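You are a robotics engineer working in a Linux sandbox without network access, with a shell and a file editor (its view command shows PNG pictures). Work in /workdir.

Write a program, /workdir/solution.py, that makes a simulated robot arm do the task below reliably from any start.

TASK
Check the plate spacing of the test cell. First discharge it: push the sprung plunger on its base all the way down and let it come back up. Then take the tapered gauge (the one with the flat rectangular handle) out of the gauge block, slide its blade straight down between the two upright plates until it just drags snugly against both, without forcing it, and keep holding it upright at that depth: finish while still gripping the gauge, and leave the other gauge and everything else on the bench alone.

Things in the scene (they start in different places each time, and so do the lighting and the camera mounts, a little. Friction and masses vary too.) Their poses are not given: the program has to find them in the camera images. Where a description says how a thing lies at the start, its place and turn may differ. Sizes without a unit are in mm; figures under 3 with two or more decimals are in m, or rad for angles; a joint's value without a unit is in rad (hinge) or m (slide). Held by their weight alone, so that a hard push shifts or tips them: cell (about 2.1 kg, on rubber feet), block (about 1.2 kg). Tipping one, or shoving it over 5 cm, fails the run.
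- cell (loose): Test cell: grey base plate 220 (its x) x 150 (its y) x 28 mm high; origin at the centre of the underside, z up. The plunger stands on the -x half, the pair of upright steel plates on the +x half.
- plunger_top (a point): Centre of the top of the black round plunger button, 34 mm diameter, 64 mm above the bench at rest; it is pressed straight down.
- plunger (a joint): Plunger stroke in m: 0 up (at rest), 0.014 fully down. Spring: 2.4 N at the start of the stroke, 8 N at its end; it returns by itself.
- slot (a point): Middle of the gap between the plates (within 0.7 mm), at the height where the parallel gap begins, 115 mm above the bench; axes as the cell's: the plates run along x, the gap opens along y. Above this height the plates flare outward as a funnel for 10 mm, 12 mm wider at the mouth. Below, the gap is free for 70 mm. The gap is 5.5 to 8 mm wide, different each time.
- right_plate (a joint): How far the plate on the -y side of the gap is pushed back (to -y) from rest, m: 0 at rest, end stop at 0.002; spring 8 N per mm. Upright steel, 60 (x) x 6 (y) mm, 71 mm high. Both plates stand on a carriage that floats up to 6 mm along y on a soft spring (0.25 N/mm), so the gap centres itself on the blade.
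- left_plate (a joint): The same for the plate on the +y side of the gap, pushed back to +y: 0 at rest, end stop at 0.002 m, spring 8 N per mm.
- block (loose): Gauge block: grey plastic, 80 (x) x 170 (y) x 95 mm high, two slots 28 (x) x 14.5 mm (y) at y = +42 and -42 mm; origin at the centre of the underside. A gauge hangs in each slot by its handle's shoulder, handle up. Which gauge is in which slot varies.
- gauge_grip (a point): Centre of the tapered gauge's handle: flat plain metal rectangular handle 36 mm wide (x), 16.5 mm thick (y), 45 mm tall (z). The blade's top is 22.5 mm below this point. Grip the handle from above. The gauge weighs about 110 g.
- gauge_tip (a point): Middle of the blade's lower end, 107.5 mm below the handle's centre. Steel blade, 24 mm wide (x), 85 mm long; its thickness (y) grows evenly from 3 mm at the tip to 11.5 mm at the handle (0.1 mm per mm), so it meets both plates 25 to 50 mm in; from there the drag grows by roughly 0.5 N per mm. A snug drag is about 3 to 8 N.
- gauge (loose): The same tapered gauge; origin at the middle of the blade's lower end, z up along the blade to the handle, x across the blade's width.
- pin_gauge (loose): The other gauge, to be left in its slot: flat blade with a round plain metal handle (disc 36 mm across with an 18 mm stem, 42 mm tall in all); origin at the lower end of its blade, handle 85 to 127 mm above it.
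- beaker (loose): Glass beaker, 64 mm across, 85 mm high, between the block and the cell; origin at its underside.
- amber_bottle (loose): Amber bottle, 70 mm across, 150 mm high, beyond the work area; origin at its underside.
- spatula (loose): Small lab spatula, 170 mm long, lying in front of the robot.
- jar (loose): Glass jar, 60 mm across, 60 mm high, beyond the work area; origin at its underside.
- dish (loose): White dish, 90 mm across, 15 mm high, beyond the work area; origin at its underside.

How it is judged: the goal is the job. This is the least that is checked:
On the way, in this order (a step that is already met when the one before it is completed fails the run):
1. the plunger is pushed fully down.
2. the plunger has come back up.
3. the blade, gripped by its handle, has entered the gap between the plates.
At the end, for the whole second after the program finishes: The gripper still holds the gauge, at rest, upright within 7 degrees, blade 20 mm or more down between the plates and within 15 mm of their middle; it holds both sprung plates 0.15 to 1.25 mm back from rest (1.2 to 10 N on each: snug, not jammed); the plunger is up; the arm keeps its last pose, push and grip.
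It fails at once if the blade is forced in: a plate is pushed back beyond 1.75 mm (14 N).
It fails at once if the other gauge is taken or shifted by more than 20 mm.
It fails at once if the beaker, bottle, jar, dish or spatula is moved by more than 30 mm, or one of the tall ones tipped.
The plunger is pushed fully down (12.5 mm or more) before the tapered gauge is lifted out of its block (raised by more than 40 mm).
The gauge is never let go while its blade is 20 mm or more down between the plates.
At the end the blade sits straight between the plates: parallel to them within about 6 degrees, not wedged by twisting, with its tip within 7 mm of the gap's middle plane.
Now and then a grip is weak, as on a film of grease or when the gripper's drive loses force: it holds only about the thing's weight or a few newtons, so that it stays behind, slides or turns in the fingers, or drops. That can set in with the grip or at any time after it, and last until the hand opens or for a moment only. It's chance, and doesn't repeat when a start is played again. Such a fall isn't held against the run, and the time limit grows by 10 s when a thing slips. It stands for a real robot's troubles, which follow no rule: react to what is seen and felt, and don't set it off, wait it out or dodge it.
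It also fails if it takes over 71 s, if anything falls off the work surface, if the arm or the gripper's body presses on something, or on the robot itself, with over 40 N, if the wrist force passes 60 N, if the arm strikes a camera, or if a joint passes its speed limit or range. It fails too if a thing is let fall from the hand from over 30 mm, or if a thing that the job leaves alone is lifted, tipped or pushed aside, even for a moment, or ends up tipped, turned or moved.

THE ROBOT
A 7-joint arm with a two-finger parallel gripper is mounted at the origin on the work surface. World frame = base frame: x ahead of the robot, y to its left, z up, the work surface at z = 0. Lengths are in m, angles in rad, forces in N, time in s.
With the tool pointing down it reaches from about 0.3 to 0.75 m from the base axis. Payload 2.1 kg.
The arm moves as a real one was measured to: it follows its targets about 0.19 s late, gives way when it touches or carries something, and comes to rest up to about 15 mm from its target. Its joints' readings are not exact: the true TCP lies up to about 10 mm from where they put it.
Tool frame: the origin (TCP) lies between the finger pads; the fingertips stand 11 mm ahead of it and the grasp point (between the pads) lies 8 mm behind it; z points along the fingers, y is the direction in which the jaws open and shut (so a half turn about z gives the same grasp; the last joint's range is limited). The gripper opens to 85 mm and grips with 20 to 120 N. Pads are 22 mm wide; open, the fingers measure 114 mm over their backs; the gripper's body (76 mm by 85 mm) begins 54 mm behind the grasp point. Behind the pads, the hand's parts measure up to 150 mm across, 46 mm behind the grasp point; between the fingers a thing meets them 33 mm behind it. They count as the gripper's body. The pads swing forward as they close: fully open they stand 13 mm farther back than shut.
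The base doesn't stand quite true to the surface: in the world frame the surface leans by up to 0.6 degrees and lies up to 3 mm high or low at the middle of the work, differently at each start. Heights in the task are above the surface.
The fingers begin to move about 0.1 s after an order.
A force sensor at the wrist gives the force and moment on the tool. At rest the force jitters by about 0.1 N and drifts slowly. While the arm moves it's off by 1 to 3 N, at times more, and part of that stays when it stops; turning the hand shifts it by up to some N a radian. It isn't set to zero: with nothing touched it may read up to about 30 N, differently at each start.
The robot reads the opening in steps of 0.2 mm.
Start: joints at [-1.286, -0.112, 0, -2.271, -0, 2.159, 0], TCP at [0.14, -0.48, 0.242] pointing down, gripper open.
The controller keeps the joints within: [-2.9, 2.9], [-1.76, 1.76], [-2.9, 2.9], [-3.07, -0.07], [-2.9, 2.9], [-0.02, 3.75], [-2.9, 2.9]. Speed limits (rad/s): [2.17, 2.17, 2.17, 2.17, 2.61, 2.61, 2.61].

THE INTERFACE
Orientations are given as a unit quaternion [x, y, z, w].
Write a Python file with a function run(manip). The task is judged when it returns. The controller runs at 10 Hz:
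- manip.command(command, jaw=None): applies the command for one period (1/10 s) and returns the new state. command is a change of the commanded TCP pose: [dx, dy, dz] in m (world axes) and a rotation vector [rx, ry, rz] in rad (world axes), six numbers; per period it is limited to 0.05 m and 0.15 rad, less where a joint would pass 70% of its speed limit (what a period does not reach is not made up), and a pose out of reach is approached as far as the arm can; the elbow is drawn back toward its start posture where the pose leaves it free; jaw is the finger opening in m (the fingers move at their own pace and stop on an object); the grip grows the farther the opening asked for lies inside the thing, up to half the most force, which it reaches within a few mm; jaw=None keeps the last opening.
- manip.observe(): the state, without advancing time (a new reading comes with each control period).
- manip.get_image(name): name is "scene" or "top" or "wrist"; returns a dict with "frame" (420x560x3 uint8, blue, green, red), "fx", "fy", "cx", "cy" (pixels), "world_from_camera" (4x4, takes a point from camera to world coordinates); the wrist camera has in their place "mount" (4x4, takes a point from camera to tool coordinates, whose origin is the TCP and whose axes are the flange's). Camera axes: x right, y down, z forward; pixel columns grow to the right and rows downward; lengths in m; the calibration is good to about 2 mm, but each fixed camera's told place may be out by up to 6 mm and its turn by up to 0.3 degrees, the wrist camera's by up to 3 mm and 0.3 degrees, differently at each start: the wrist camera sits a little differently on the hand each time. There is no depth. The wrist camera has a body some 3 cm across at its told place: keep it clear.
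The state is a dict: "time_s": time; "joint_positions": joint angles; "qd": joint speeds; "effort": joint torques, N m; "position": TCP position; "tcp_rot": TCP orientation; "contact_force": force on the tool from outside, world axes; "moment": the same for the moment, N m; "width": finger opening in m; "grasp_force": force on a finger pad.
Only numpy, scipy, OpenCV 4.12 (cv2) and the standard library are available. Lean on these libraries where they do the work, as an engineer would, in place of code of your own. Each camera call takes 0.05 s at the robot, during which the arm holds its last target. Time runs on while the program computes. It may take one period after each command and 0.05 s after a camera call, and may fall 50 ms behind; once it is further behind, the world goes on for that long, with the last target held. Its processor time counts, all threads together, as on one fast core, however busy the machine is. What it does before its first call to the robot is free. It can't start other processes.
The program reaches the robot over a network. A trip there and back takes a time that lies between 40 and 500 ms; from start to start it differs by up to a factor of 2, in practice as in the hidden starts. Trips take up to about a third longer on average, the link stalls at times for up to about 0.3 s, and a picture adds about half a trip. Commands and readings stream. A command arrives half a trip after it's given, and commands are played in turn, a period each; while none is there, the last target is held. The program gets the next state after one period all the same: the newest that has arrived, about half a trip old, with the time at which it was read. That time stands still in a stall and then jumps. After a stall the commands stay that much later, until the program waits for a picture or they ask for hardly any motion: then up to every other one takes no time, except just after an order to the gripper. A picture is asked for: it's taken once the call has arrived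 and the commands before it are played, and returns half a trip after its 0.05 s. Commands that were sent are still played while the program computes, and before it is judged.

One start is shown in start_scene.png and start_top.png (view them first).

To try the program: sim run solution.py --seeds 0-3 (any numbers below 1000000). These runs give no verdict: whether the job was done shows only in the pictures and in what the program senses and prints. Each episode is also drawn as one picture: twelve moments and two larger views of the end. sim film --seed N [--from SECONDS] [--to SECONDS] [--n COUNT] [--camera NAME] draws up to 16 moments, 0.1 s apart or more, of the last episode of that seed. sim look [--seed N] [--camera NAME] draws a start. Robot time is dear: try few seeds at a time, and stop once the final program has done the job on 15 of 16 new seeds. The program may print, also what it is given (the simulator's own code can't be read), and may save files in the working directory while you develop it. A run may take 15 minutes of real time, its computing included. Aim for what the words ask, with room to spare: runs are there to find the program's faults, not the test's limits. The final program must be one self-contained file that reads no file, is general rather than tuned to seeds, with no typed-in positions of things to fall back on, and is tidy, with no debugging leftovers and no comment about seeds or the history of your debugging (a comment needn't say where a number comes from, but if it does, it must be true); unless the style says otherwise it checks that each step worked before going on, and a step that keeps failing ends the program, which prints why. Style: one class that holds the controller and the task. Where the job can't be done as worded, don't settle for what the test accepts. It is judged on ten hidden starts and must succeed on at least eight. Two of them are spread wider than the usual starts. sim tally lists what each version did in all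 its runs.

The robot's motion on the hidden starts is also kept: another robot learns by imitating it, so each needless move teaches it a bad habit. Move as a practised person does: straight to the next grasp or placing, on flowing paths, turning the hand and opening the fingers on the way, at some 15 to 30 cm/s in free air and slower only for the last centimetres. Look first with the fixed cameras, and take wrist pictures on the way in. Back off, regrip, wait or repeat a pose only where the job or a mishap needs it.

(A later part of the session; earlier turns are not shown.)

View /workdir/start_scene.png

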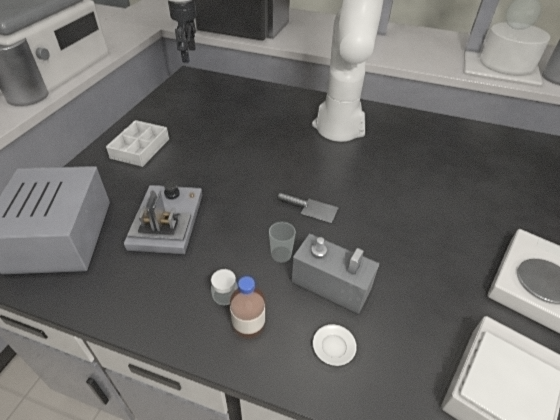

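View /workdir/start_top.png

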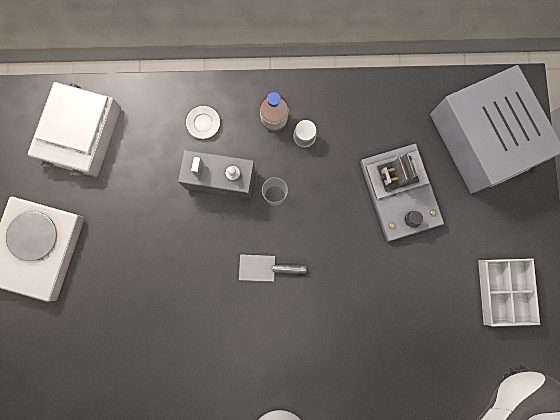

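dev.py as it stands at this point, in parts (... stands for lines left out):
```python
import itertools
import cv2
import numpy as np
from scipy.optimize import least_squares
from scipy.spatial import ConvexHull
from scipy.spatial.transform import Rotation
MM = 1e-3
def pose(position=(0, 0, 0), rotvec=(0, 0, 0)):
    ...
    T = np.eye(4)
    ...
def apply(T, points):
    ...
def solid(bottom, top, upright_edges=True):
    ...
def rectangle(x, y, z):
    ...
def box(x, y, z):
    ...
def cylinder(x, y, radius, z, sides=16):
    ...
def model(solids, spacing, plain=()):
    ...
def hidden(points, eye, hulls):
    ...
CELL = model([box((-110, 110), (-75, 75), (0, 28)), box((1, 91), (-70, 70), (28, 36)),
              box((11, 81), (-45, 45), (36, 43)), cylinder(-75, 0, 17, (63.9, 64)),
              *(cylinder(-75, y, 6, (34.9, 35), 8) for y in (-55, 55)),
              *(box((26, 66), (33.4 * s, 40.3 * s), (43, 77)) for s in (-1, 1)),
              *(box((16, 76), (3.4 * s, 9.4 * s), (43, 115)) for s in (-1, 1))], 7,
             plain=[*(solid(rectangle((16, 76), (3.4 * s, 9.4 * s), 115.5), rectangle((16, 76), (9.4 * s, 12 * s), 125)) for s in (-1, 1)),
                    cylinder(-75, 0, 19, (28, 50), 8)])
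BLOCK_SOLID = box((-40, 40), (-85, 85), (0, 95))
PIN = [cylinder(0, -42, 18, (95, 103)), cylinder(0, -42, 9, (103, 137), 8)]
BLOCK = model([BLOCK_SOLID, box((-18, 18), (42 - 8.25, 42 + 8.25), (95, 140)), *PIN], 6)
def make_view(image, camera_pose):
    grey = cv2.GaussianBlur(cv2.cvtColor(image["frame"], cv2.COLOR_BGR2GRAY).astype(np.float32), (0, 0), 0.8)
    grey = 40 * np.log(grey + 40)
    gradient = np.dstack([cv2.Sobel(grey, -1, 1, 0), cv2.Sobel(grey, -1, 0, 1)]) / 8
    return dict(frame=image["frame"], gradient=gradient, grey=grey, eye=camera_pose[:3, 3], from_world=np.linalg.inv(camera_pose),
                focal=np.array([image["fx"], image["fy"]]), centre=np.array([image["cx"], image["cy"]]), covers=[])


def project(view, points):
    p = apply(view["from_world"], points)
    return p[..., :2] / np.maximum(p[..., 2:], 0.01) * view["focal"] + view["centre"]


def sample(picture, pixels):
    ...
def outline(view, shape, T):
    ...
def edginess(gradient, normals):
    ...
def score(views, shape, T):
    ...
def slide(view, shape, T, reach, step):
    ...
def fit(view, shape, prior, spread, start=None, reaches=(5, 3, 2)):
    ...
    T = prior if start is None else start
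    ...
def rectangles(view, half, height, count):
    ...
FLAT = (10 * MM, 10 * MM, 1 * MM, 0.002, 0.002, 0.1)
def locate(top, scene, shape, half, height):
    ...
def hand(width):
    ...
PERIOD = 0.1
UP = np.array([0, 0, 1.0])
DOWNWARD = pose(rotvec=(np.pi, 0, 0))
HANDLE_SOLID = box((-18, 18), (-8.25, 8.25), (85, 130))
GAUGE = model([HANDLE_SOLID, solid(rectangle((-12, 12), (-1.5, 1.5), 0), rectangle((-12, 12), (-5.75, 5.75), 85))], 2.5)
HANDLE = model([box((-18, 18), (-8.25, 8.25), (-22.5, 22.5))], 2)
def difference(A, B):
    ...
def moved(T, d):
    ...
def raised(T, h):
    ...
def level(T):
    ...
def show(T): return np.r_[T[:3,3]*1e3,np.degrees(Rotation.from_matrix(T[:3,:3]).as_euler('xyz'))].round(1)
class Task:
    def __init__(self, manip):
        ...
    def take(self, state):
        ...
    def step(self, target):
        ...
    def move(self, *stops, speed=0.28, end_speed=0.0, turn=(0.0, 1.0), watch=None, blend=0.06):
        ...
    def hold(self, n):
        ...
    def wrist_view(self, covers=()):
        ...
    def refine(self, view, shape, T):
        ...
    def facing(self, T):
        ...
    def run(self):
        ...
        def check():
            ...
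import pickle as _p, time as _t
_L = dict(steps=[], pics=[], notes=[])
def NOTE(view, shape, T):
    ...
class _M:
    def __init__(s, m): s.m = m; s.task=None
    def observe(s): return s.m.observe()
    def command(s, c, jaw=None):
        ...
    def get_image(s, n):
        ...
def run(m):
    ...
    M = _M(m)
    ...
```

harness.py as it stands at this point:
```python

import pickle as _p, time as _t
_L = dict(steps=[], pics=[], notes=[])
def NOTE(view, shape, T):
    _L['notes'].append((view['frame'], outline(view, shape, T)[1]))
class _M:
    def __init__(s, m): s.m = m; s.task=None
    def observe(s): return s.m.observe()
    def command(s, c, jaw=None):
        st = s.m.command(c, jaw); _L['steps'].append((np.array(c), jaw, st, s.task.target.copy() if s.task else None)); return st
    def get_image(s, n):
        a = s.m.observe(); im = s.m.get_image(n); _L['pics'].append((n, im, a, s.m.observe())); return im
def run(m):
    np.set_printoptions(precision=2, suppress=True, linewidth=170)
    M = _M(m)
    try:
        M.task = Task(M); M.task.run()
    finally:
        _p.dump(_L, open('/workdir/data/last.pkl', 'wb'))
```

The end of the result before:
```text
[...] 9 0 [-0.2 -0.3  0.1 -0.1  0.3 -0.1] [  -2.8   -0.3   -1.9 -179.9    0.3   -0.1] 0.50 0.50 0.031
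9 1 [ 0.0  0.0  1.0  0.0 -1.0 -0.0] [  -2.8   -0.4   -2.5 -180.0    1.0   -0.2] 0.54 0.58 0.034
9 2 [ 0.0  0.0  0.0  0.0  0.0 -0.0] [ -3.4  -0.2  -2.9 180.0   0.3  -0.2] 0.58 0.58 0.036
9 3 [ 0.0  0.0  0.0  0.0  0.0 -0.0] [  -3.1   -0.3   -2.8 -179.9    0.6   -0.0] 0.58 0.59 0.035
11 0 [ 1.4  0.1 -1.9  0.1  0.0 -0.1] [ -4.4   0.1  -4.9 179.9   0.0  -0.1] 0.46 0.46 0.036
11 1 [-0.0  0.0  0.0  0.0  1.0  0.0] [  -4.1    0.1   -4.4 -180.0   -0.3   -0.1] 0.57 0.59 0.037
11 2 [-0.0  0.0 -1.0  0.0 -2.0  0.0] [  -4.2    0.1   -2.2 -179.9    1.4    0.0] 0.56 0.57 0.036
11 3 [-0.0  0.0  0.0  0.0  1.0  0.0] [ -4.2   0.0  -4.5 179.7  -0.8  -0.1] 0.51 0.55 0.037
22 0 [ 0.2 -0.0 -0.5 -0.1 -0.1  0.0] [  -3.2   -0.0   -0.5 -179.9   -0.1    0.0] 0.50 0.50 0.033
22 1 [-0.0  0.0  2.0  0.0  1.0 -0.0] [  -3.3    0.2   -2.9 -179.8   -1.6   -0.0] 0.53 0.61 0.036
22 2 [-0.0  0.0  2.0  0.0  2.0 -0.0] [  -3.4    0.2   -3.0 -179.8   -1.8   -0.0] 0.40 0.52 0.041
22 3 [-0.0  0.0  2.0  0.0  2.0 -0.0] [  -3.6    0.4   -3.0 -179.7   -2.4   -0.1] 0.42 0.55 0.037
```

```bash
cd /workdir; cat > solution.py <<'E'
"""Discharge the test cell, then slide the tapered gauge between its plates until it drags snugly.

Things are found by fitting edge models to the pictures: roughly with the fixed cameras, then finely
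with the wrist camera on the way in. The plunger's stop and the blade's drag are felt with the wrist
force sensor. Poses are 4x4 transforms, in metres.
"""
import itertools
from collections import deque

import cv2
import numpy as np
from scipy.spatial import ConvexHull
from scipy.spatial.transform import Rotation

MM = 1e-3
UP = np.array([0.0, 0.0, 1.0])


# ---------------------------------------------------------------- poses

def pose(position=(0, 0, 0), rotvec=(0, 0, 0)):
    T = np.eye(4)
    T[:3, :3] = cv2.Rodrigues(np.asarray(rotvec, float))[0]
    T[:3, 3] = position
    return T


def apply(T, points):
    return points @ T[:3, :3].T + T[:3, 3]


def difference(A, B):
    """Shift and rotation vector, in world axes, that take pose B to pose A."""
    return np.r_[A[:3, 3] - B[:3, 3], Rotation.from_matrix(A[:3, :3] @ B[:3, :3].T).as_rotvec()]


def moved(T, change):
    """Inverse of difference()."""
    out = pose(rotvec=change[3:]) @ T
    out[:3, 3] = T[:3, 3] + change[:3]
    return out


def raised(T, height):
    return pose(UP * height) @ T


def at_height(T, z):
    return raised(T, z - T[2, 3])


def upright(T):
    """T stood upright, and half-turned if need be so that its x axis points away from the robot."""
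    x = T[:2, 0] if T[:2, 0] @ T[:2, 3] >= 0 else -T[:2, 0]
    return pose(T[:3, 3], UP * np.arctan2(x[1], x[0]))


def ticks(low, high, step):
    return np.arange(low, high + step / 2, step)


# ---------------------------------------------------------------- edge models (sizes in mm)

def solid(bottom, top, side_edges=True):
    """Convex solid between two rings of corners: its face planes and its edges."""
    bottom, top = np.array(bottom) * MM, np.array(top) * MM
    edges = [(ring[i - 1], ring[i]) for ring in (bottom, top) for i in range(len(ring))]
    if side_edges:
        edges += zip(bottom, top)
    return np.unique(ConvexHull(np.vstack([bottom, top])).equations.round(7), axis=0), edges


def rectangle(x, y, z):
    return [(x[0], y[0], z), (x[1], y[0], z), (x[1], y[1], z), (x[0], y[1], z)]


def box(x, y, z):
    return solid(rectangle(x, y, z[0]), rectangle(x, y, z[1]))


def cylinder(x, y, radius, z, sides=16):
    turns = np.arange(sides) * 2 * np.pi / sides
    rings = [[(x + radius * np.cos(a), y + radius * np.sin(a), h) for a in turns] for h in z]
    return solid(*rings, side_edges=False)


def model(solids, spacing, screens=()):
    """Points along the solids' edges, `spacing` mm apart along x, y and z. Screens only hide things."""
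    points, tangents = [], []
    for a, b in itertools.chain(*(edges for _, edges in solids)):
        count = max(1, round(np.linalg.norm((b - a) / MM / spacing)))
        points += [a + (b - a) * (i + 0.5) / count for i in range(count)]
        tangents += [(b - a) / np.linalg.norm(b - a)] * count
    return {"points": np.array(points), "tangents": np.array(tangents),
            "hulls": [planes for planes, _ in (*solids, *screens)]}


def finger_hulls(width):
    """What the fingers and their knuckles hide from the wrist camera, in the tool frame."""
    w = width / MM / 2
    return [box(x, (side * (w + y[0]), side * (w + y[1])), z)[0] for side in (-1, 1)
            for x, y, z in (((-14, 14), (-1, 18), (-60, 14)), ((-22, 22), (3, 60), (-80, -26)))]


CELL = model([box((-110, 110), (-75, 75), (0, 28)),                                     # base
              box((1, 91), (-70, 70), (28, 36)),                                        # bed
              box((11, 81), (-45, 45), (36, 43)),                                       # carriage
              cylinder(-75, 0, 17, (63.9, 64)),                                         # plunger top
              *(cylinder(-75, 55 * s, 6, (34.9, 35), 8) for s in (-1, 1)),              # terminals
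              *(box((26, 66), (33.4 * s, 40.3 * s), (43, 77)) for s in (-1, 1)),        # posts
              *(box((16, 76), (3.4 * s, 9.4 * s), (43, 115)) for s in (-1, 1))], 7,     # plates
             screens=[cylinder(-75, 0, 19, (28, 49), 8),
                      *(solid(rectangle((16, 76), (3.4 * s, 9.4 * s), 115.5),
                              rectangle((16, 76), (9.4 * s, 12 * s), 125)) for s in (-1, 1))])
BUTTON = model([cylinder(0, 0, 17, (-0.1, 0), 32)], 4)
# The block's frame is turned so that the tapered gauge is on its +y side.
BLOCK = model([box((-40, 40), (-85, 85), (0, 95)), box((-18, 18), (33.75, 50.25), (95, 140)),
               cylinder(0, -42, 18, (95, 103)), cylinder(0, -42, 9, (103, 137), 8)], 6)
# The gauge's frame is at the centre of its handle, whose bevels make it look a little small.
HANDLE_SOLID = box((-17.2, 17.2), (-7.85, 7.85), (-21.7, 21.7))
HANDLE = model([HANDLE_SOLID], (2, 1, 2))
GAUGE = model([HANDLE_SOLID, solid(rectangle((-12, 12), (-1.5, 1.5), -107.5),
                                   rectangle((-12, 12), (-5.75, 5.75), -22.5))], (2, 0.5, 2))

PLUNGER_TOP = pose((-75 * MM, 0, 64 * MM))      # in the cell's frame
SLOT = pose((46 * MM, 0, 115 * MM))             # in the cell's frame
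GAUGE_SEAT = pose((0, 42 * MM, 117.5 * MM))     # in the block's frame
GAUGE_TIP = pose((0, 0, -107.5 * MM))           # in the gauge's frame
HALF_TURN = pose(rotvec=UP * np.pi)
POINTING_DOWN = pose(rotvec=(np.pi, 0, 0))


# ---------------------------------------------------------------- fitting models to pictures

def make_view(image, camera):
    """A picture with its camera. Its covers are (pose, hulls) of known things that are in the way."""
    grey = cv2.cvtColor(image["frame"], cv2.COLOR_BGR2GRAY).astype(np.float32)
    grey = 40 * np.log(cv2.GaussianBlur(grey, (0, 0), 0.8) + 40)
    return {"grey": grey, "gradient": np.dstack([cv2.Sobel(grey, -1, 1, 0), cv2.Sobel(grey, -1, 0, 1)]) / 8,
            "eye": camera[:3, 3], "from_world": np.linalg.inv(camera), "covers": [],
            "focal": np.array([image["fx"], image["fy"]]), "centre": np.array([image["cx"], image["cy"]])}


def project(view, points):
    p = apply(view["from_world"], points)
    return p[..., :2] / np.maximum(p[..., 2:], 0.01) * view["focal"] + view["centre"]


def sample(picture, pixels):
    return cv2.remap(picture, pixels.astype(np.float32), None, cv2.INTER_LINEAR)


def hidden(points, eye, T, hulls):
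    """Which world points have one of the convex hulls, placed at T, between them and the eye."""
    points, eye = (apply(np.linalg.inv(T), p) for p in (points, eye))
    out = np.zeros(len(points), bool)
    for planes in hulls:
        slope = planes[:, :3] @ (eye - points).T + 1e-12
        crossing = -(planes[:, :3] @ points.T + planes[:, 3:] + 0.1 * MM) / slope
        entry, leave = np.where(slope < 0, crossing, 0).max(0), np.where(slope > 0, crossing, 1).min(0)
        out |= np.maximum(entry, 0) < np.minimum(leave, 1)
    return out


def outline(view, shape, T):
    """The visible edge points of a shape at pose T: model points, their pixels and the edges' normals."""
    world = apply(T, shape["points"])
    pixels = project(view, world)
    along = project(view, apply(T, shape["points"] + shape["tangents"] * MM)) - pixels
    normals = along[:, ::-1] * (1, -1) / (np.linalg.norm(along, axis=1, keepdims=True) + 1e-9)
    seen = np.all((pixels > 3) & (pixels < np.array(view["grey"].shape[::-1]) - 4), axis=1)
    for place, hulls in [(T, shape["hulls"]), *view["covers"]]:
        seen &= ~hidden(world, view["eye"], place, hulls)
    return shape["points"][seen], pixels[seen], normals[seen]


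def edginess(gradient, normals):
    """From 0 to 1: how clearly the gradient shows an edge with this normal."""
    across = np.abs(gradient[..., 0] * normals[..., 0] + gradient[..., 1] * normals[..., 1])
    along = np.abs(gradient[..., 0] * normals[..., 1] - gradient[..., 1] * normals[..., 0])
    excess = np.maximum(across - along, 0)
    return excess / (excess + 1)


def score(view, shape, T):
    """From 0 to 1: how well the picture shows the shape at pose T."""
    _, pixels, normals = outline(view, shape, T)
    return edginess(sample(view["gradient"], pixels[None]), normals).mean() if len(pixels) > 8 else 0.0


def search(view, shape, T, x=(0,), y=(0,), z=(0,), rx=(0,), ry=(0,), rz=(0,), blur=1.0):
    """The best matching of a grid of offsets from T: mm along its own axes and degrees about them."""
    points, _, normals = outline(view, shape, T)
    if len(points) <= 8:
        return T
    grid = np.array(list(itertools.product(x, y, z, rx, ry, rz))) * np.repeat([MM, np.pi / 180], 3)
    placed = points @ Rotation.from_rotvec(-grid[:, 3:]).as_matrix() + grid[:, None, :3]
    gradient = sample(cv2.GaussianBlur(view["gradient"], (0, 0), blur), project(view, apply(T, placed)))
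    return T @ pose(*np.split(grid[edginess(gradient, normals).mean(1).argmax()], 2))


def fit(view, shape, T, mm, degrees, reaches):
    """Pull the shape's edges onto the picture's, looking `reaches` pixels aside in successive rounds.

    `mm` and `degrees` say how far T may be out along and about its own axes.
    """
    spread = np.r_[np.multiply(mm, MM), np.radians(degrees)]
    x = np.zeros(6)

    def placed(offset):
        return T @ pose(*np.split(offset * spread, 2))

    for reach in reaches:
        points, pixels, normals = outline(view, shape, placed(x))
        if len(points) <= 8:
            break
        steps = ticks(-reach, reach, 0.25)
        across = pixels[:, None] + steps[:, None] * normals[:, None]
        strength = edginess(sample(view["gradient"], across), normals[:, None])
        peaks = strength * (strength == cv2.dilate(strength, np.ones((1, 3))))
        peaks[:, [0, -1]] = 0
        best = (peaks * np.exp(-0.5 * (steps / reach) ** 2)).argmax(1)
        miss, weight = steps[best], peaks[np.arange(len(best)), best]
        nudged = np.array([project(view, apply(placed(x + d), points)) for d in np.eye(6) * 0.01])
        rate = ((nudged - pixels) * normals).sum(2).T / 0.01
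        change = np.zeros(6)
        for _ in range(6):
            trust = weight / np.hypot(1, (rate @ change - miss) / (0.25 * reach))
            change = np.linalg.lstsq(np.vstack([rate * trust[:, None], np.eye(6)]),
                                     np.r_[miss * trust, -x], rcond=None)[0]
        x = x + change
    return placed(x)


def rectangles(view, half_sizes, height, count):
    """The poses on the bench at which a level rectangle at this height is best outlined."""
    pitch = 3 * MM
    xs, ys = np.arange(0.05, 0.95, pitch), np.arange(-0.68, 0.68, pitch)
    grid = np.stack([*np.meshgrid(xs, ys, indexing="ij"), np.full((len(xs), len(ys)), height)], -1)
    plan = sample(view["grey"], project(view, grid))
    gradient = np.dstack([cv2.Sobel(plan, -1, 0, 1), cv2.Sobel(plan, -1, 1, 0)]) / 8
    yaws = np.radians(np.arange(-90, 90, 3))
    axes = np.c_[np.cos(yaws), np.sin(yaws)].astype(np.float32)
    edges = [edginess(gradient, axis) for axis in axes]
    rim = int(np.hypot(*half_sizes) / pitch) + 1
    rows, cols = len(xs) - 2 * rim, len(ys) - 2 * rim
    match = np.ones((len(yaws), rows, cols), np.float32)
    for k, axis in enumerate(axes):
        u, v = axis * half_sizes[0], axis[::-1] * (-1, 1) * half_sizes[1]
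        ends, sides = edges[k], edges[k - len(yaws) // 2]
        for edge, out, along in ((ends, u, v), (ends, -u, v), (sides, v, u), (sides, -v, u)):
            spots = np.rint((out + np.linspace(-0.9, 0.9, 9)[:, None] * along) / pitch).astype(int) + rim
            match[k] *= 0.5 + sum(edge[i:i + rows, j:j + cols] for i, j in spots)
    best, found = match.max(0), []
    for _ in range(count):
        i, j = np.unravel_index(best.argmax(), best.shape)
        found.append(pose((xs[i + rim], ys[j + rim], 0), UP * yaws[match[:, i, j].argmax()]))
        cv2.circle(best, (int(j), int(i)), 4, 0, -1)
    return found


# ---------------------------------------------------------------- the robot's job

class PlateSpacingCheck:
    """The arm's controller and the task. A step that keeps failing raises RuntimeError."""

    PERIOD = 0.1
    FREE_SPEED, ACCELERATION, TURN_SPEED = 0.28, 0.6, 0.6
    PICTURE_AGE = 0.075         # s by which a picture is older than the reading that comes with it
    TRAVEL_HEIGHT = 0.21        # of the empty hand
    CARRY_HEIGHT = 0.18         # of the blade's tip
    FINGERTIPS = 11 * MM        # ahead of the TCP
    STROKE = 14 * MM
    STOP_FORCE = 11.5           # N: well above what the plunger's spring alone can give
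    OPENING = 46 * MM
    GRIP_HEIGHT = -2 * MM       # TCP over the handle's centre: keeps the fingertips off the block
    SNUG_DRAG = 5.0             # N at which to stop feeding; the arm's lag adds a little
    SEEN = 0.4                  # least score of a thing that is taken as seen

    def __init__(self, manip):
        self.manip = manip
        self.read(manip.observe())
        self.target = self.hand             # where the hand is wanted now
        self.speed = 0.0                    # how fast that pose is moving
        self.sent = deque([self.hand])      # commanded poses that are still on their way
        self.ideal = self.hand              # where an arm without friction would be
        self.offset = np.zeros(6)           # how far friction holds the arm off that
        self.touching = False               # while True, giving way is not corrected
        self.jaw = None
        self.cell = self.block = None
        self.held = None                    # the gauge's pose in the tool frame

    # ------------------------------------------------------------ control

    def read(self, state):
        self.state = state
        self.hand = pose(state["position"], Rotation.from_quat(state["tcp_rot"]).as_rotvec())
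        self.push = state["contact_force"][2]

    def follow(self):
        """Advance the ideal arm by one period; returns its velocity."""
        change = 0.45 * difference(self.sent[0], self.ideal)
        self.ideal = moved(self.ideal, change)
        return change / self.PERIOD

    def step(self, target):
        """Command one period, and learn from the new reading how far the arm is off its target."""
        self.speed = np.linalg.norm(target[:3, 3] - self.target[:3, 3]) / self.PERIOD
        self.target = target
        command, before = moved(target, -self.offset), self.state["time_s"]
        velocity = self.follow()
        self.read(self.manip.command(difference(command, self.sent[-1]), self.jaw))
        self.sent.append(command)
        self.sent.popleft()
        if self.touching or self.state["time_s"] - before < 0.8 * self.PERIOD:
            return
        error = difference(self.hand, self.ideal) - self.offset
        for e, v, slow in zip(np.split(error, 2), np.split(velocity, 2), (0.02, 0.05)):
            e -= v * (e @ v) / (v @ v + slow ** 2)      # an error along the motion is only lag
        gain = 0.4 / (1 + (np.linalg.norm(velocity[:3]) / 0.15) ** 2)
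        most = np.repeat([0.025, 0.06], 3)
        self.offset = np.clip(self.offset + gain * error, -most, most)

    def move(self, *stops, speed=FREE_SPEED, end_speed=0.0, blend=0.06, turn=(0.0, 1.0), until=None):
        """Run past the stops on a rounded path to the last one, turning over the given part of the way.

        Returns False if `until()` ended the move early.
        """
        corners = [T[:3, 3] for T in (self.target, *stops)]
        path, u = [corners[0]], np.linspace(0, 1, 16)[:, None]
        for a, b, c in zip(corners, corners[1:], corners[2:]):
            p, q = (b + (n - b) * min(0.5, blend / (np.linalg.norm(n - b) + 1e-9)) for n in (a, c))
            path += list((1 - u) ** 2 * p + 2 * u * (1 - u) * b + u ** 2 * q)
        path = np.array([*path, corners[-1]])
        along = np.r_[0, np.cumsum(np.linalg.norm(np.diff(path, axis=0), axis=1))]
        start, spin, length = self.target, difference(stops[-1], self.target)[3:], max(along[-1], 1e-4)
        speed = min(speed, self.TURN_SPEED * length * (turn[1] - turn[0]) / (np.linalg.norm(spin) + 1e-9))
        done, v, dv = 0.0, self.speed, self.ACCELERATION * self.PERIOD
        while length - done > end_speed * self.PERIOD / 2:
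            braking = np.sqrt((end_speed + dv / 2) ** 2 + 2 * self.ACCELERATION * (length - done)) - dv
            v = min(v + dv, speed, max(braking, end_speed, 0.02))
            done = min(length, done + v * self.PERIOD)
            share = np.interp(done / length, turn, (0, 1))
            T = pose(rotvec=spin * share ** 2 * (3 - 2 * share)) @ start
            T[:3, 3] = [np.interp(done, along, axis) for axis in path.T]
            self.step(T)
            if until and until():
                return False
        return True

    def wait(self, periods, until=None):
        for _ in range(periods):
            if until and until():
                return
            self.step(self.target)

    def arrived(self):
        return abs(self.hand[2, 3] - self.target[2, 3]) < 5 * MM

    def over_to(self, goal, height):
        """Stops that lead up to the given height, across, clear of the robot's base, and down to goal."""
        here, there = at_height(self.target, max(height, self.target[2, 3])), at_height(goal, height)
        a, b = here[:2, 3], there[:2, 3]
        if np.linalg.norm(b - a) < 0.04:
            return [goal]
        stops = [here] if self.target[2, 3] < height - 0.01 else []
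        middle = (here + there) / 2
        radius = np.linalg.norm(middle[:2, 3])
        if radius < min(0.38, np.linalg.norm(a), np.linalg.norm(b)):
            stops.append(pose((*middle[:2, 3] * 0.4 / radius, middle[2, 3])))
        return [*stops, there, goal]

    # ------------------------------------------------------------ seeing

    def picture(self, name):
        """Take a picture; returns it with the hand's pose at that moment."""
        before, then = self.hand, self.state["time_s"]
        image = self.manip.get_image(name)
        self.read(self.manip.observe())
        spent = max(self.state["time_s"] - then, self.PICTURE_AGE)
        for _ in range(round(spent / self.PERIOD)):
            self.follow()
        return image, moved(self.hand, difference(before, self.hand) * self.PICTURE_AGE / spent)

    def fixed_views(self):
        images = [self.picture(name)[0] for name in ("top", "scene")]
        return [make_view(image, image["world_from_camera"]) for image in images]

    def wrist_view(self):
        image, hand = self.picture("wrist")
        view = make_view(image, hand @ image["mount"])
        view["hand"] = hand
        view["covers"].append((hand, finger_hulls(self.state["width"])))
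        return view

    def survey(self):
        """Find the cell and the block, and which way round each stands, with the fixed cameras."""
        def locate(shape, half_sizes, height):
            rated = []
            for spot, turn in itertools.product(rectangles(top, half_sizes, height, 4), (np.eye(4), HALF_TURN)):
                T = fit(top, shape, spot @ turn, (5, 5, 1), (0.1, 0.1, 3), (2, 2))
                aside = search(scene, shape, T, x=ticks(-14, 14, 2), y=ticks(-14, 14, 2), blur=0.5)
                rated.append(((score(top, shape, T) + score(scene, shape, aside)) / 2, T))
            rating, T = max(rated, key=lambda pair: pair[0])
            return T if rating > self.SEEN else None

        for _ in range(3):
            top, scene = self.fixed_views()
            self.cell = locate(CELL, (0.110, 0.075), 0.028)
            self.block = locate(BLOCK, (0.040, 0.085), 0.095)
            if self.cell is not None and self.block is not None:
                return
        raise RuntimeError("the fixed cameras do not show both the cell and the block")

    def refine(self, view, shape, T, reach):
        """The pose of a thing on the bench that is within `reach` mm of T, or None if it is not seen."""
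        T = pose(T[:3, 3], UP * np.arctan2(T[1, 0], T[0, 0]))
        around = ticks(-reach, reach, 4)
        T = search(view, shape, T, x=around, y=around, z=ticks(-12, 12, 6), blur=3.0)
        T = fit(view, shape, T, (6, 6, 6), (0.9, 0.9, 2), (8, 5, 3, 2))
        return T if score(view, shape, T) > self.SEEN else None

    def look_at(self, shape, T, reach, name):
        """Refine a pose with the wrist camera; returns it with the view."""
        for _ in range(3):
            view = self.wrist_view()
            if self.held is not None:
                view["covers"].append((view["hand"] @ self.held, GAUGE["hulls"]))
            found = self.refine(view, shape, T, reach)
            if found is not None:
                return found, view
            self.wait(3)
        raise RuntimeError(f"the wrist camera does not show the {name} where it should be")

    def gauge_shifted(self, view):
        """See whether the gauge has slid or turned between the pads; if so, note how it is held now."""
        view, before = dict(view, covers=[]), view["hand"] @ self.held
        now = search(view, GAUGE, before, z=ticks(-36, 20, 1), ry=ticks(-14, 14, 1))
        change = difference(now, before)
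        if np.linalg.norm(change[:3]) < 4.5 * MM and np.linalg.norm(change[3:]) < np.radians(3.5):
            return False
        now = fit(view, GAUGE, now, (1, 1, 2), (0.3, 1, 0.3), (3, 2))
        if score(view, GAUGE, now) < score(view, GAUGE, before) + 0.1:
            return False
        self.held = np.linalg.inv(view["hand"]) @ now
        print("The gauge has shifted in the fingers.")
        return True

    # ------------------------------------------------------------ discharging the cell

    def discharge(self):
        def tips_on_plunger():
            return raised(upright(self.cell @ PLUNGER_TOP), self.FINGERTIPS) @ POINTING_DOWN

        self.jaw = 0.0
        above = raised(tips_on_plunger(), 0.08)
        self.move(*self.over_to(above, self.TRAVEL_HEIGHT + 0.02), end_speed=0.1, blend=0.15, turn=(0, 0.9))
        rough = self.cell
        self.cell, _ = self.look_at(CELL, rough, 28, "cell")
        self.block = moved(self.block, difference(self.cell, rough) * (1, 1, 1, 0, 0, 0))
        for _ in range(3):
            touch = tips_on_plunger()
            bottomed = self.press(touch)
            self.move(raised(touch, 0.015), speed=0.15, end_speed=0.15)
            self.touching = False
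            self.move(raised(touch, 0.085), speed=0.18, end_speed=0.15)
            if bottomed:
                self.jaw = self.OPENING
                self.check_plunger_up()
                return
            self.cell, _ = self.look_at(CELL, self.cell, 16, "cell")
        raise RuntimeError("the plunger did not go down to its stop")

    def press(self, touch):
        """Push the plunger down; returns whether a hard stop was met where the stroke ends."""
        self.move(raised(touch, 0.04), raised(touch, 0.012), speed=0.12, end_speed=0.05)
        free = [self.push]
        self.move(raised(touch, -0.002), speed=0.05, end_speed=0.05, until=lambda: free.append(self.push))
        zero = np.median(free)

        def stopped():
            return self.push - zero > self.STOP_FORCE

        self.touching = True
        if self.move(raised(touch, -self.STROKE - 0.010), speed=0.05, end_speed=0.03, until=stopped):
            self.move(raised(touch, -self.STROKE - 0.035), speed=0.02, until=stopped)
        self.wait(1)
        stroke = touch[2, 3] - self.hand[2, 3]
        print(f"Plunger pressed {stroke / MM:.0f} mm with {self.push - zero:.0f} N.")
        return stopped() and abs(stroke - self.STROKE) < 9 * MM

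    def check_plunger_up(self):
        for _ in range(4):
            cell, view = self.look_at(CELL, self.cell, 8, "cell")
            rest = cell @ PLUNGER_TOP
            button = search(view, BUTTON, rest, x=(-1, 0, 1), y=(-1, 0, 1), z=ticks(-14, 2, 1), blur=0.5)
            if rest[2, 3] - button[2, 3] < 5 * MM:
                return
            self.wait(4)
        raise RuntimeError("the plunger did not come back up")

    # ------------------------------------------------------------ taking the gauge

    def has_gauge(self):
        return self.state["width"] > 11 * MM

    def grip_firm(self):
        return self.has_gauge() and self.state["grasp_force"] > 20

    def grip_pose(self, gauge):
        return raised(upright(gauge), self.GRIP_HEIGHT) @ POINTING_DOWN

    def approach(self, gauge):
        """Bring the open hand in over a standing gauge, as far as the place to look from."""
        self.jaw, self.held, self.touching = self.OPENING, None, False
        above = raised(self.grip_pose(gauge), 0.075)
        self.move(*self.over_to(above, above[2, 3] + 0.055), end_speed=0.08, blend=0.07, turn=(0.05, 0.85))

    def find_in_block(self):
        """The gauge's pose if it hangs in the block."""
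        self.approach(self.block @ GAUGE_SEAT)
        self.block, view = self.look_at(BLOCK, self.block, 24, "block")
        if score(view, BLOCK, self.block @ HALF_TURN) > score(view, BLOCK, self.block) + 0.05:
            self.block = self.block @ HALF_TURN
            return self.find_in_block()
        gauge = fit(view, HANDLE, self.block @ GAUGE_SEAT, (2, 2, 1), (1, 1, 4), (5, 3, 2))
        return gauge if score(view, HANDLE, gauge) > 0.3 else None

    def find_in_cell(self):
        """The gauge's pose if it has been left standing between the plates."""
        guess = raised(self.cell @ SLOT, -0.035) @ np.linalg.inv(GAUGE_TIP)
        self.approach(raised(guess, 0.01))
        self.cell, view = self.look_at(CELL, self.cell, 12, "cell")
        guess = raised(self.cell @ SLOT, -0.035) @ np.linalg.inv(GAUGE_TIP)
        gauge = search(view, GAUGE, guess, x=ticks(-24, 24, 2), y=ticks(-4.5, 4.5, 1.5), z=ticks(-36, 12, 3),
                       ry=ticks(-12, 12, 6), blur=1.5)
        gauge = fit(view, GAUGE, gauge, (3, 2, 4), (1.5, 4, 1), (5, 3, 2))
        return gauge if score(view, HANDLE, gauge) > self.SEEN else None

    def grasp(self, gauge):
        """Go down on the handle and close; returns whether the fingers hold it firmly."""
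        grip, zero = self.grip_pose(gauge), self.push
        stops = [raised(grip, 0.04), grip] if self.target[2, 3] > grip[2, 3] + 0.05 else [grip]
        if not self.move(*stops, speed=0.09, until=lambda: self.push - zero > 9):
            return False
        self.wait(5, until=self.arrived)
        self.jaw, self.touching = 0.0, True
        self.wait(9, until=self.grip_firm)
        if not self.grip_firm():
            return False
        # Leave from where the hand really is, so as not to lever on the gauge.
        self.offset = self.offset + difference(self.hand, self.target)
        self.target = self.hand
        view = dict(self.wrist_view(), covers=[])
        gauge = gauge if gauge[:3, 0] @ self.hand[:3, 0] > 0 else gauge @ HALF_TURN
        held = np.linalg.inv(self.hand) @ gauge
        lean = Rotation.from_matrix((POINTING_DOWN @ held)[:3, :3]).as_rotvec()[1]
        held = pose((0, 0, held[2, 3])) @ POINTING_DOWN @ pose(rotvec=(0, lean * (abs(lean) > 0.06), 0))
        gauge = search(view, HANDLE, view["hand"] @ held, x=ticks(-8, 8, 1), y=ticks(-3, 3, 1), z=ticks(-4, 4, 1))
        self.held = np.linalg.inv(view["hand"]) @ fit(view, HANDLE, gauge, (3, 2, 2), (0.3, 0.3, 0.3), (3, 2))
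        self.touching = False
        return True

    def open_hand(self):
        self.jaw, self.held = self.OPENING, None
        self.wait(8, until=lambda: self.state["width"] > self.OPENING - 10 * MM)
        self.touching = False

    def draw_from_block(self, gauge):
        """Grip the gauge and start it out of its slot; if it slips, set it back and grip it again."""
        for _ in range(2):
            if not self.grasp(gauge):
                self.open_hand()
                return False
            start, zero = self.target, self.push
            self.move(raised(start, 0.075), speed=0.16, end_speed=0.16, until=lambda: not self.grip_firm())
            if self.grip_firm() and not self.gauge_shifted(self.wrist_view()) and self.grip_firm():
                return True
            print("The grip is weak: gripping again.")
            self.speed = 0.0
            if self.has_gauge():
                self.move(start, speed=0.1, until=lambda: not self.has_gauge() or self.push - zero > 6)
                self.wait(4, until=lambda: self.arrived() or not self.has_gauge())
            self.open_hand()
        return False

    def take_gauge(self):
        """Take the gauge from wherever it stands; returns whether it is now in the hand."""
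        slot = self.cell @ SLOT
        if np.linalg.norm(self.hand[:2, 3] - slot[:2, 3]) < 0.04:
            gauge = self.find_in_cell()
            if gauge is not None:
                if not self.grasp(gauge):
                    self.open_hand()
                return self.held is not None
        gauge = self.find_in_block()
        if gauge is None:
            raise RuntimeError("the gauge is neither in its block nor between the plates")
        return self.draw_from_block(gauge)

    # ------------------------------------------------------------ gauging the gap

    def tip_at(self, height):
        """The hand's pose that holds the blade upright, its tip this high over the start of the gap."""
        return raised(upright(self.cell @ SLOT), height) @ np.linalg.inv(self.held @ GAUGE_TIP)

    def tip_in_slot(self):
        """Where the blade's tip is, in the slot's frame."""
        return (np.linalg.inv(upright(self.cell @ SLOT)) @ self.hand @ self.held @ GAUGE_TIP)[:3, 3]

    def lost(self):
        return not self.has_gauge()

    def carry(self):
        """Bring the blade's tip over the funnel and line it up; returns whether the gauge came along."""
        self.touching = False
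        above = self.tip_at(0.035)
        if np.linalg.norm(self.tip_in_slot()[:2]) < 0.04:
            stops = [at_height(self.target, above[2, 3])]
            self.move(*stops, speed=0.1, until=self.lost)
            self.move(above, speed=0.05, until=self.lost)
        else:
            stops = self.over_to(above, self.tip_at(self.CARRY_HEIGHT - SLOT[2, 3])[2, 3])
            self.move(*stops, end_speed=0.05, blend=0.055, turn=(0.15, 0.85), until=self.lost)
        if self.lost():
            return False
        self.gauge_shifted(self.wrist_view())
        if not self.move(self.tip_at(0.017), speed=0.05, end_speed=0.04, until=self.lost):
            return False
        self.cell, view = self.look_at(CELL, self.cell, 8, "cell")
        self.gauge_shifted(view)
        return self.has_gauge()

    def slide_in(self):
        """Feed the blade down until it drags snugly; returns the drag."""
        free, recent, first_drag = [self.push], deque([self.push], maxlen=3), None

        def drag():
            return np.mean(recent) - np.median(free)

        def feel():
            recent.append(self.push)
            if self.tip_in_slot()[2] > -15 * MM and drag() < 1.5:
                free.append(self.push)
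            return drag() > self.SNUG_DRAG or self.lost()

        self.move(self.tip_at(0.008), self.tip_at(-0.022), speed=0.04, end_speed=0.03, until=feel)
        lowest = (self.cell @ SLOT)[2, 3] + 13 * MM + self.FINGERTIPS      # fingertips over the funnel
        for _ in range(90):
            if feel() or self.hand[2, 3] < lowest:
                break
            if drag() > 1.5 and first_drag is None:
                first_drag, self.touching = self.hand[2, 3], True
            # A slippery blade is deep enough before its drag is full.
            if first_drag is not None and first_drag - self.hand[2, 3] > 14 * MM and drag() > 3.5:
                break
            feed = np.interp(drag(), (1, self.SNUG_DRAG), (0.025, 0.008))
            self.step(raised(self.target, -feed * self.PERIOD))
        self.touching = True
        self.wait(6, until=lambda: recent.append(self.push))
        return drag()

    def gauge_gap(self):
        """Insert the gauge that is in the hand; returns whether it now sits snugly in the gap."""
        if not self.carry():
            return False
        drag = self.slide_in()
        if self.has_gauge():
            self.gauge_shifted(self.wrist_view())
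        if self.lost():
            return False
        along, across, height = self.tip_in_slot() / MM
        lean = np.degrees(np.arccos((self.hand @ self.held)[2, 2]))
        print(f"Blade {-height:.0f} mm down with {drag:.1f} N of drag, {along:.1f} mm along and "
              f"{across:.1f} mm across from the middle, leaning {lean:.1f} degrees.")
        return height < -22 and 2 < drag < 9 and abs(along) < 13 and abs(across) < 6 and lean < 6

    def run(self):
        self.survey()
        self.discharge()
        for _ in range(5):
            if self.held is None and not self.take_gauge():
                continue
            if self.gauge_gap():
                return
            if self.lost():
                print("The gauge has slipped out of the fingers.")
                self.open_hand()
        raise RuntimeError("the gauge could not be set snugly between the plates")


def run(manip):
    try:
        PlateSpacingCheck(manip).run()
        print("Done: the gauge is held snugly between the plates.")
    except RuntimeError as reason:
        print(f"Stopped: {reason}.")
E
cat > harness.py <<'E'

import pickle as _p
_L = dict(steps=[], pics=[], notes=[])
_mv, _fit, _run = make_view, fit, run
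_cur=[None]
def show(T): return np.r_[T[:3,3]*1e3,np.degrees(Rotation.from_matrix(T[:3,:3]).as_euler('xyz'))].round(1)
def make_view(image, camera):
    v = _mv(image, camera); v['frame'] = image['frame']; return v
def fit(view, shape, T, *a):
    out = _fit(view, shape, T, *a)
    if 'hand' in view:
        nm=[k for k,v in globals().items() if v is shape][0]
        _L['notes'].append((view['frame'], outline(view, shape, out)[1]))
        print('   t%.1f'%_cur[0].state['time_s'], nm, show(out), 'in hand', show(np.linalg.inv(view['hand'])@out) if nm in('GAUGE','HANDLE') else '', '%.2f'%score(view,shape,out))
    return out
_init = PlateSpacingCheck.__init__
def _i(self, m): _cur[0]=self; _init(self, m)
PlateSpacingCheck.__init__=_i
class _M:
    def __init__(s, m): s.m = m
    def observe(s): return s.m.observe()
    def command(s, c, jaw=None):
        st = s.m.command(c, jaw); _L['steps'].append((np.array(c), jaw, st, _cur[0].target.copy())); return st
    def get_image(s, n):
        a = s.m.observe(); im = s.m.get_image(n); _L['pics'].append((n, im, a, s.m.observe())); return im
def run(m):
    np.set_printoptions(precision=2, suppress=True, linewidth=170)
    try: _run(_M(m))
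    finally:
        g=[(round(s[2]['time_s'],1),round(s[2]['grasp_force'],1)) for s in _L['steps'] if s[1]==0 and .012<s[2]['width']<.0172 and s[2]['grasp_force']<40]
        print('   weak:',g[:3],len(g))
        _p.dump(_L, open('/workdir/data/last.pkl', 'wb'))
E
cat > go.sh <<'E'
# usage: go.sh [extra.py] seeds...
x=""; case $1 in *.py) x=$1; shift;; esac
cat solution.py harness.py $x > dev.py
for s in "$@"; do sim run dev.py --seeds $s | grep -v '^1 run'; mv data/last.pkl data/r$s.pkl; done
E
sh go.sh 5 7 12
```

```text
seed 5: ran (18.77 s, 0.65 s of it while the program computed)
  peaks (forces smoothed over 0.04 s; joint_speed as a share of its limit): {'wrist_N': 18.14, 'joint_speed': 0.28}
  printed:
       t3.9 CELL [513.9 148.4   7.6   0.5  -2.2  -9.7] in hand  0.73
    Plunger pressed 14 mm with 17 N.
       t6.7 CELL [513.3 152.    5.8   0.4  -2.2  -9.6] in hand  0.74
       t8.6 BLOCK [ 545.6 -131.2    4.1    0.2    0.9  165.4] in hand  0.66
       t8.6 HANDLE [ 533.  -170.6  121.5   -0.4    0.5  166.6] in hand [ 10.    2.6 100.  179.2  -1.5 177.8] 0.52
       t10.3 HANDLE [ 532.3 -170.1  120.4    0.1    0.   -13.4] in hand [ -1.9   0.1  -0.9 180.    0.   -0.1] 0.63
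       t13.6 CELL [514.8 146.6   3.   -0.4  -1.   -9.9] in hand  0.75
    Blade 51 mm down with 6.9 N of drag, 3.0 mm along and 0.5 mm across from the middle, leaning 0.6 degrees.
    Done: the gauge is held snugly between the plates.
       weak: [] 0
seed 5 drawn, picture: /workdir/pics/film_35_5.png
seed 7: ran (20.49 s, 0.56 s of it while the program computed)
  peaks (forces smoothed over 0.04 s; joint_speed as a share of its limit): {'wrist_N': 17.13, 'joint_speed': 0.32}
  printed:
       t4.2 CELL [550.1 257.9  10.4  -0.1  -1.1 -12.6] in hand  0.71
    Plunger pressed 15 mm with 16 N.
       t7.1 CELL [548.5 260.7   8.3   0.6  -1.4 -12.3] in hand  0.70
       t9.5 BLOCK [ 610.9 -140.3    8.3    0.1    1.7 -177.5] in hand  0.60
       t9.5 HANDLE [ 610.2 -181.7  126.     0.3    2.4 -178.1] in hand [   5.5    5.4   89.6 -179.5   -3.8 -179.8] 0.53
       t11.2 HANDLE [ 610.  -182.4  123.6    0.5   -0.2    1.7] in hand [  -1.5    1.8    0.5 -179.9    0.1    0.1] 0.60
       t15.0 CELL [550.9 255.4   8.6  -0.1  -1.8 -12.4] in hand  0.71
    Blade 62 mm down with 6.1 N of drag, 1.7 mm along and 1.7 mm across from the middle, leaning 0.5 degrees.
    Done: the gauge is held snugly between the plates.
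       weak: [] 0
seed 7 drawn, picture: /workdir/pics/film_36_7.png
seed 12: ran (21.48 s, 0.7 s of it while the program computed)
  peaks (forces smoothed over 0.04 s; joint_speed as a share of its limit): {'wrist_N': 16.49, 'joint_speed': 0.34}
  printed:
       t4.2 CELL [568.3 248.9   8.1  -0.4  -2.4 -14.8] in hand  0.71
    Plunger pressed 14 mm with 16 N.
       t7.1 CELL [566.6 251.9   9.1  -0.1  -2.3 -14.6] in hand  0.69
       t9.3 BLOCK [ 613.2  -93.9   10.4    0.9    1.5 -176. ] in hand  0.62
       t9.3 HANDLE [ 613.  -133.6  129.     1.4    0.6 -176.4] in hand [   7.6    2.7   86.2 -178.4   -2.   179.2] 0.68
       t10.9 HANDLE [ 610.7 -133.8  130.5    0.2   -0.     3.5] in hand [ -3.7   1.1  -3.6 179.9  -0.    0. ] 0.67
    The grip is weak: gripping again.
       t12.7 HANDLE [ 610.7 -134.   130.4    0.3    0.2    4. ] in hand [ -2.2   1.1  -3.1 180.   -0.2  -0. ] 0.69
       t15.5 GAUGE [597.6 238.4 266.4  -0.2   9.9 -14.4] in hand [  -2.6    1.1    7.4 -179.8   -9.4    0. ] 0.51
       t16.1 CELL [568.3 246.7   6.3  -0.9  -2.  -14.8] in hand  0.74
    Blade 59 mm down with 5.9 N of drag, 1.7 mm along and 1.8 mm across from the middle, leaning 0.5 degrees.
    Done: the gauge is held snugly between the plates.
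       weak: [(11.0, 30.9), (11.1, 3.0), (11.2, 2.6)] 8
seed 12 drawn, picture: /workdir/pics/film_37_12.png
```

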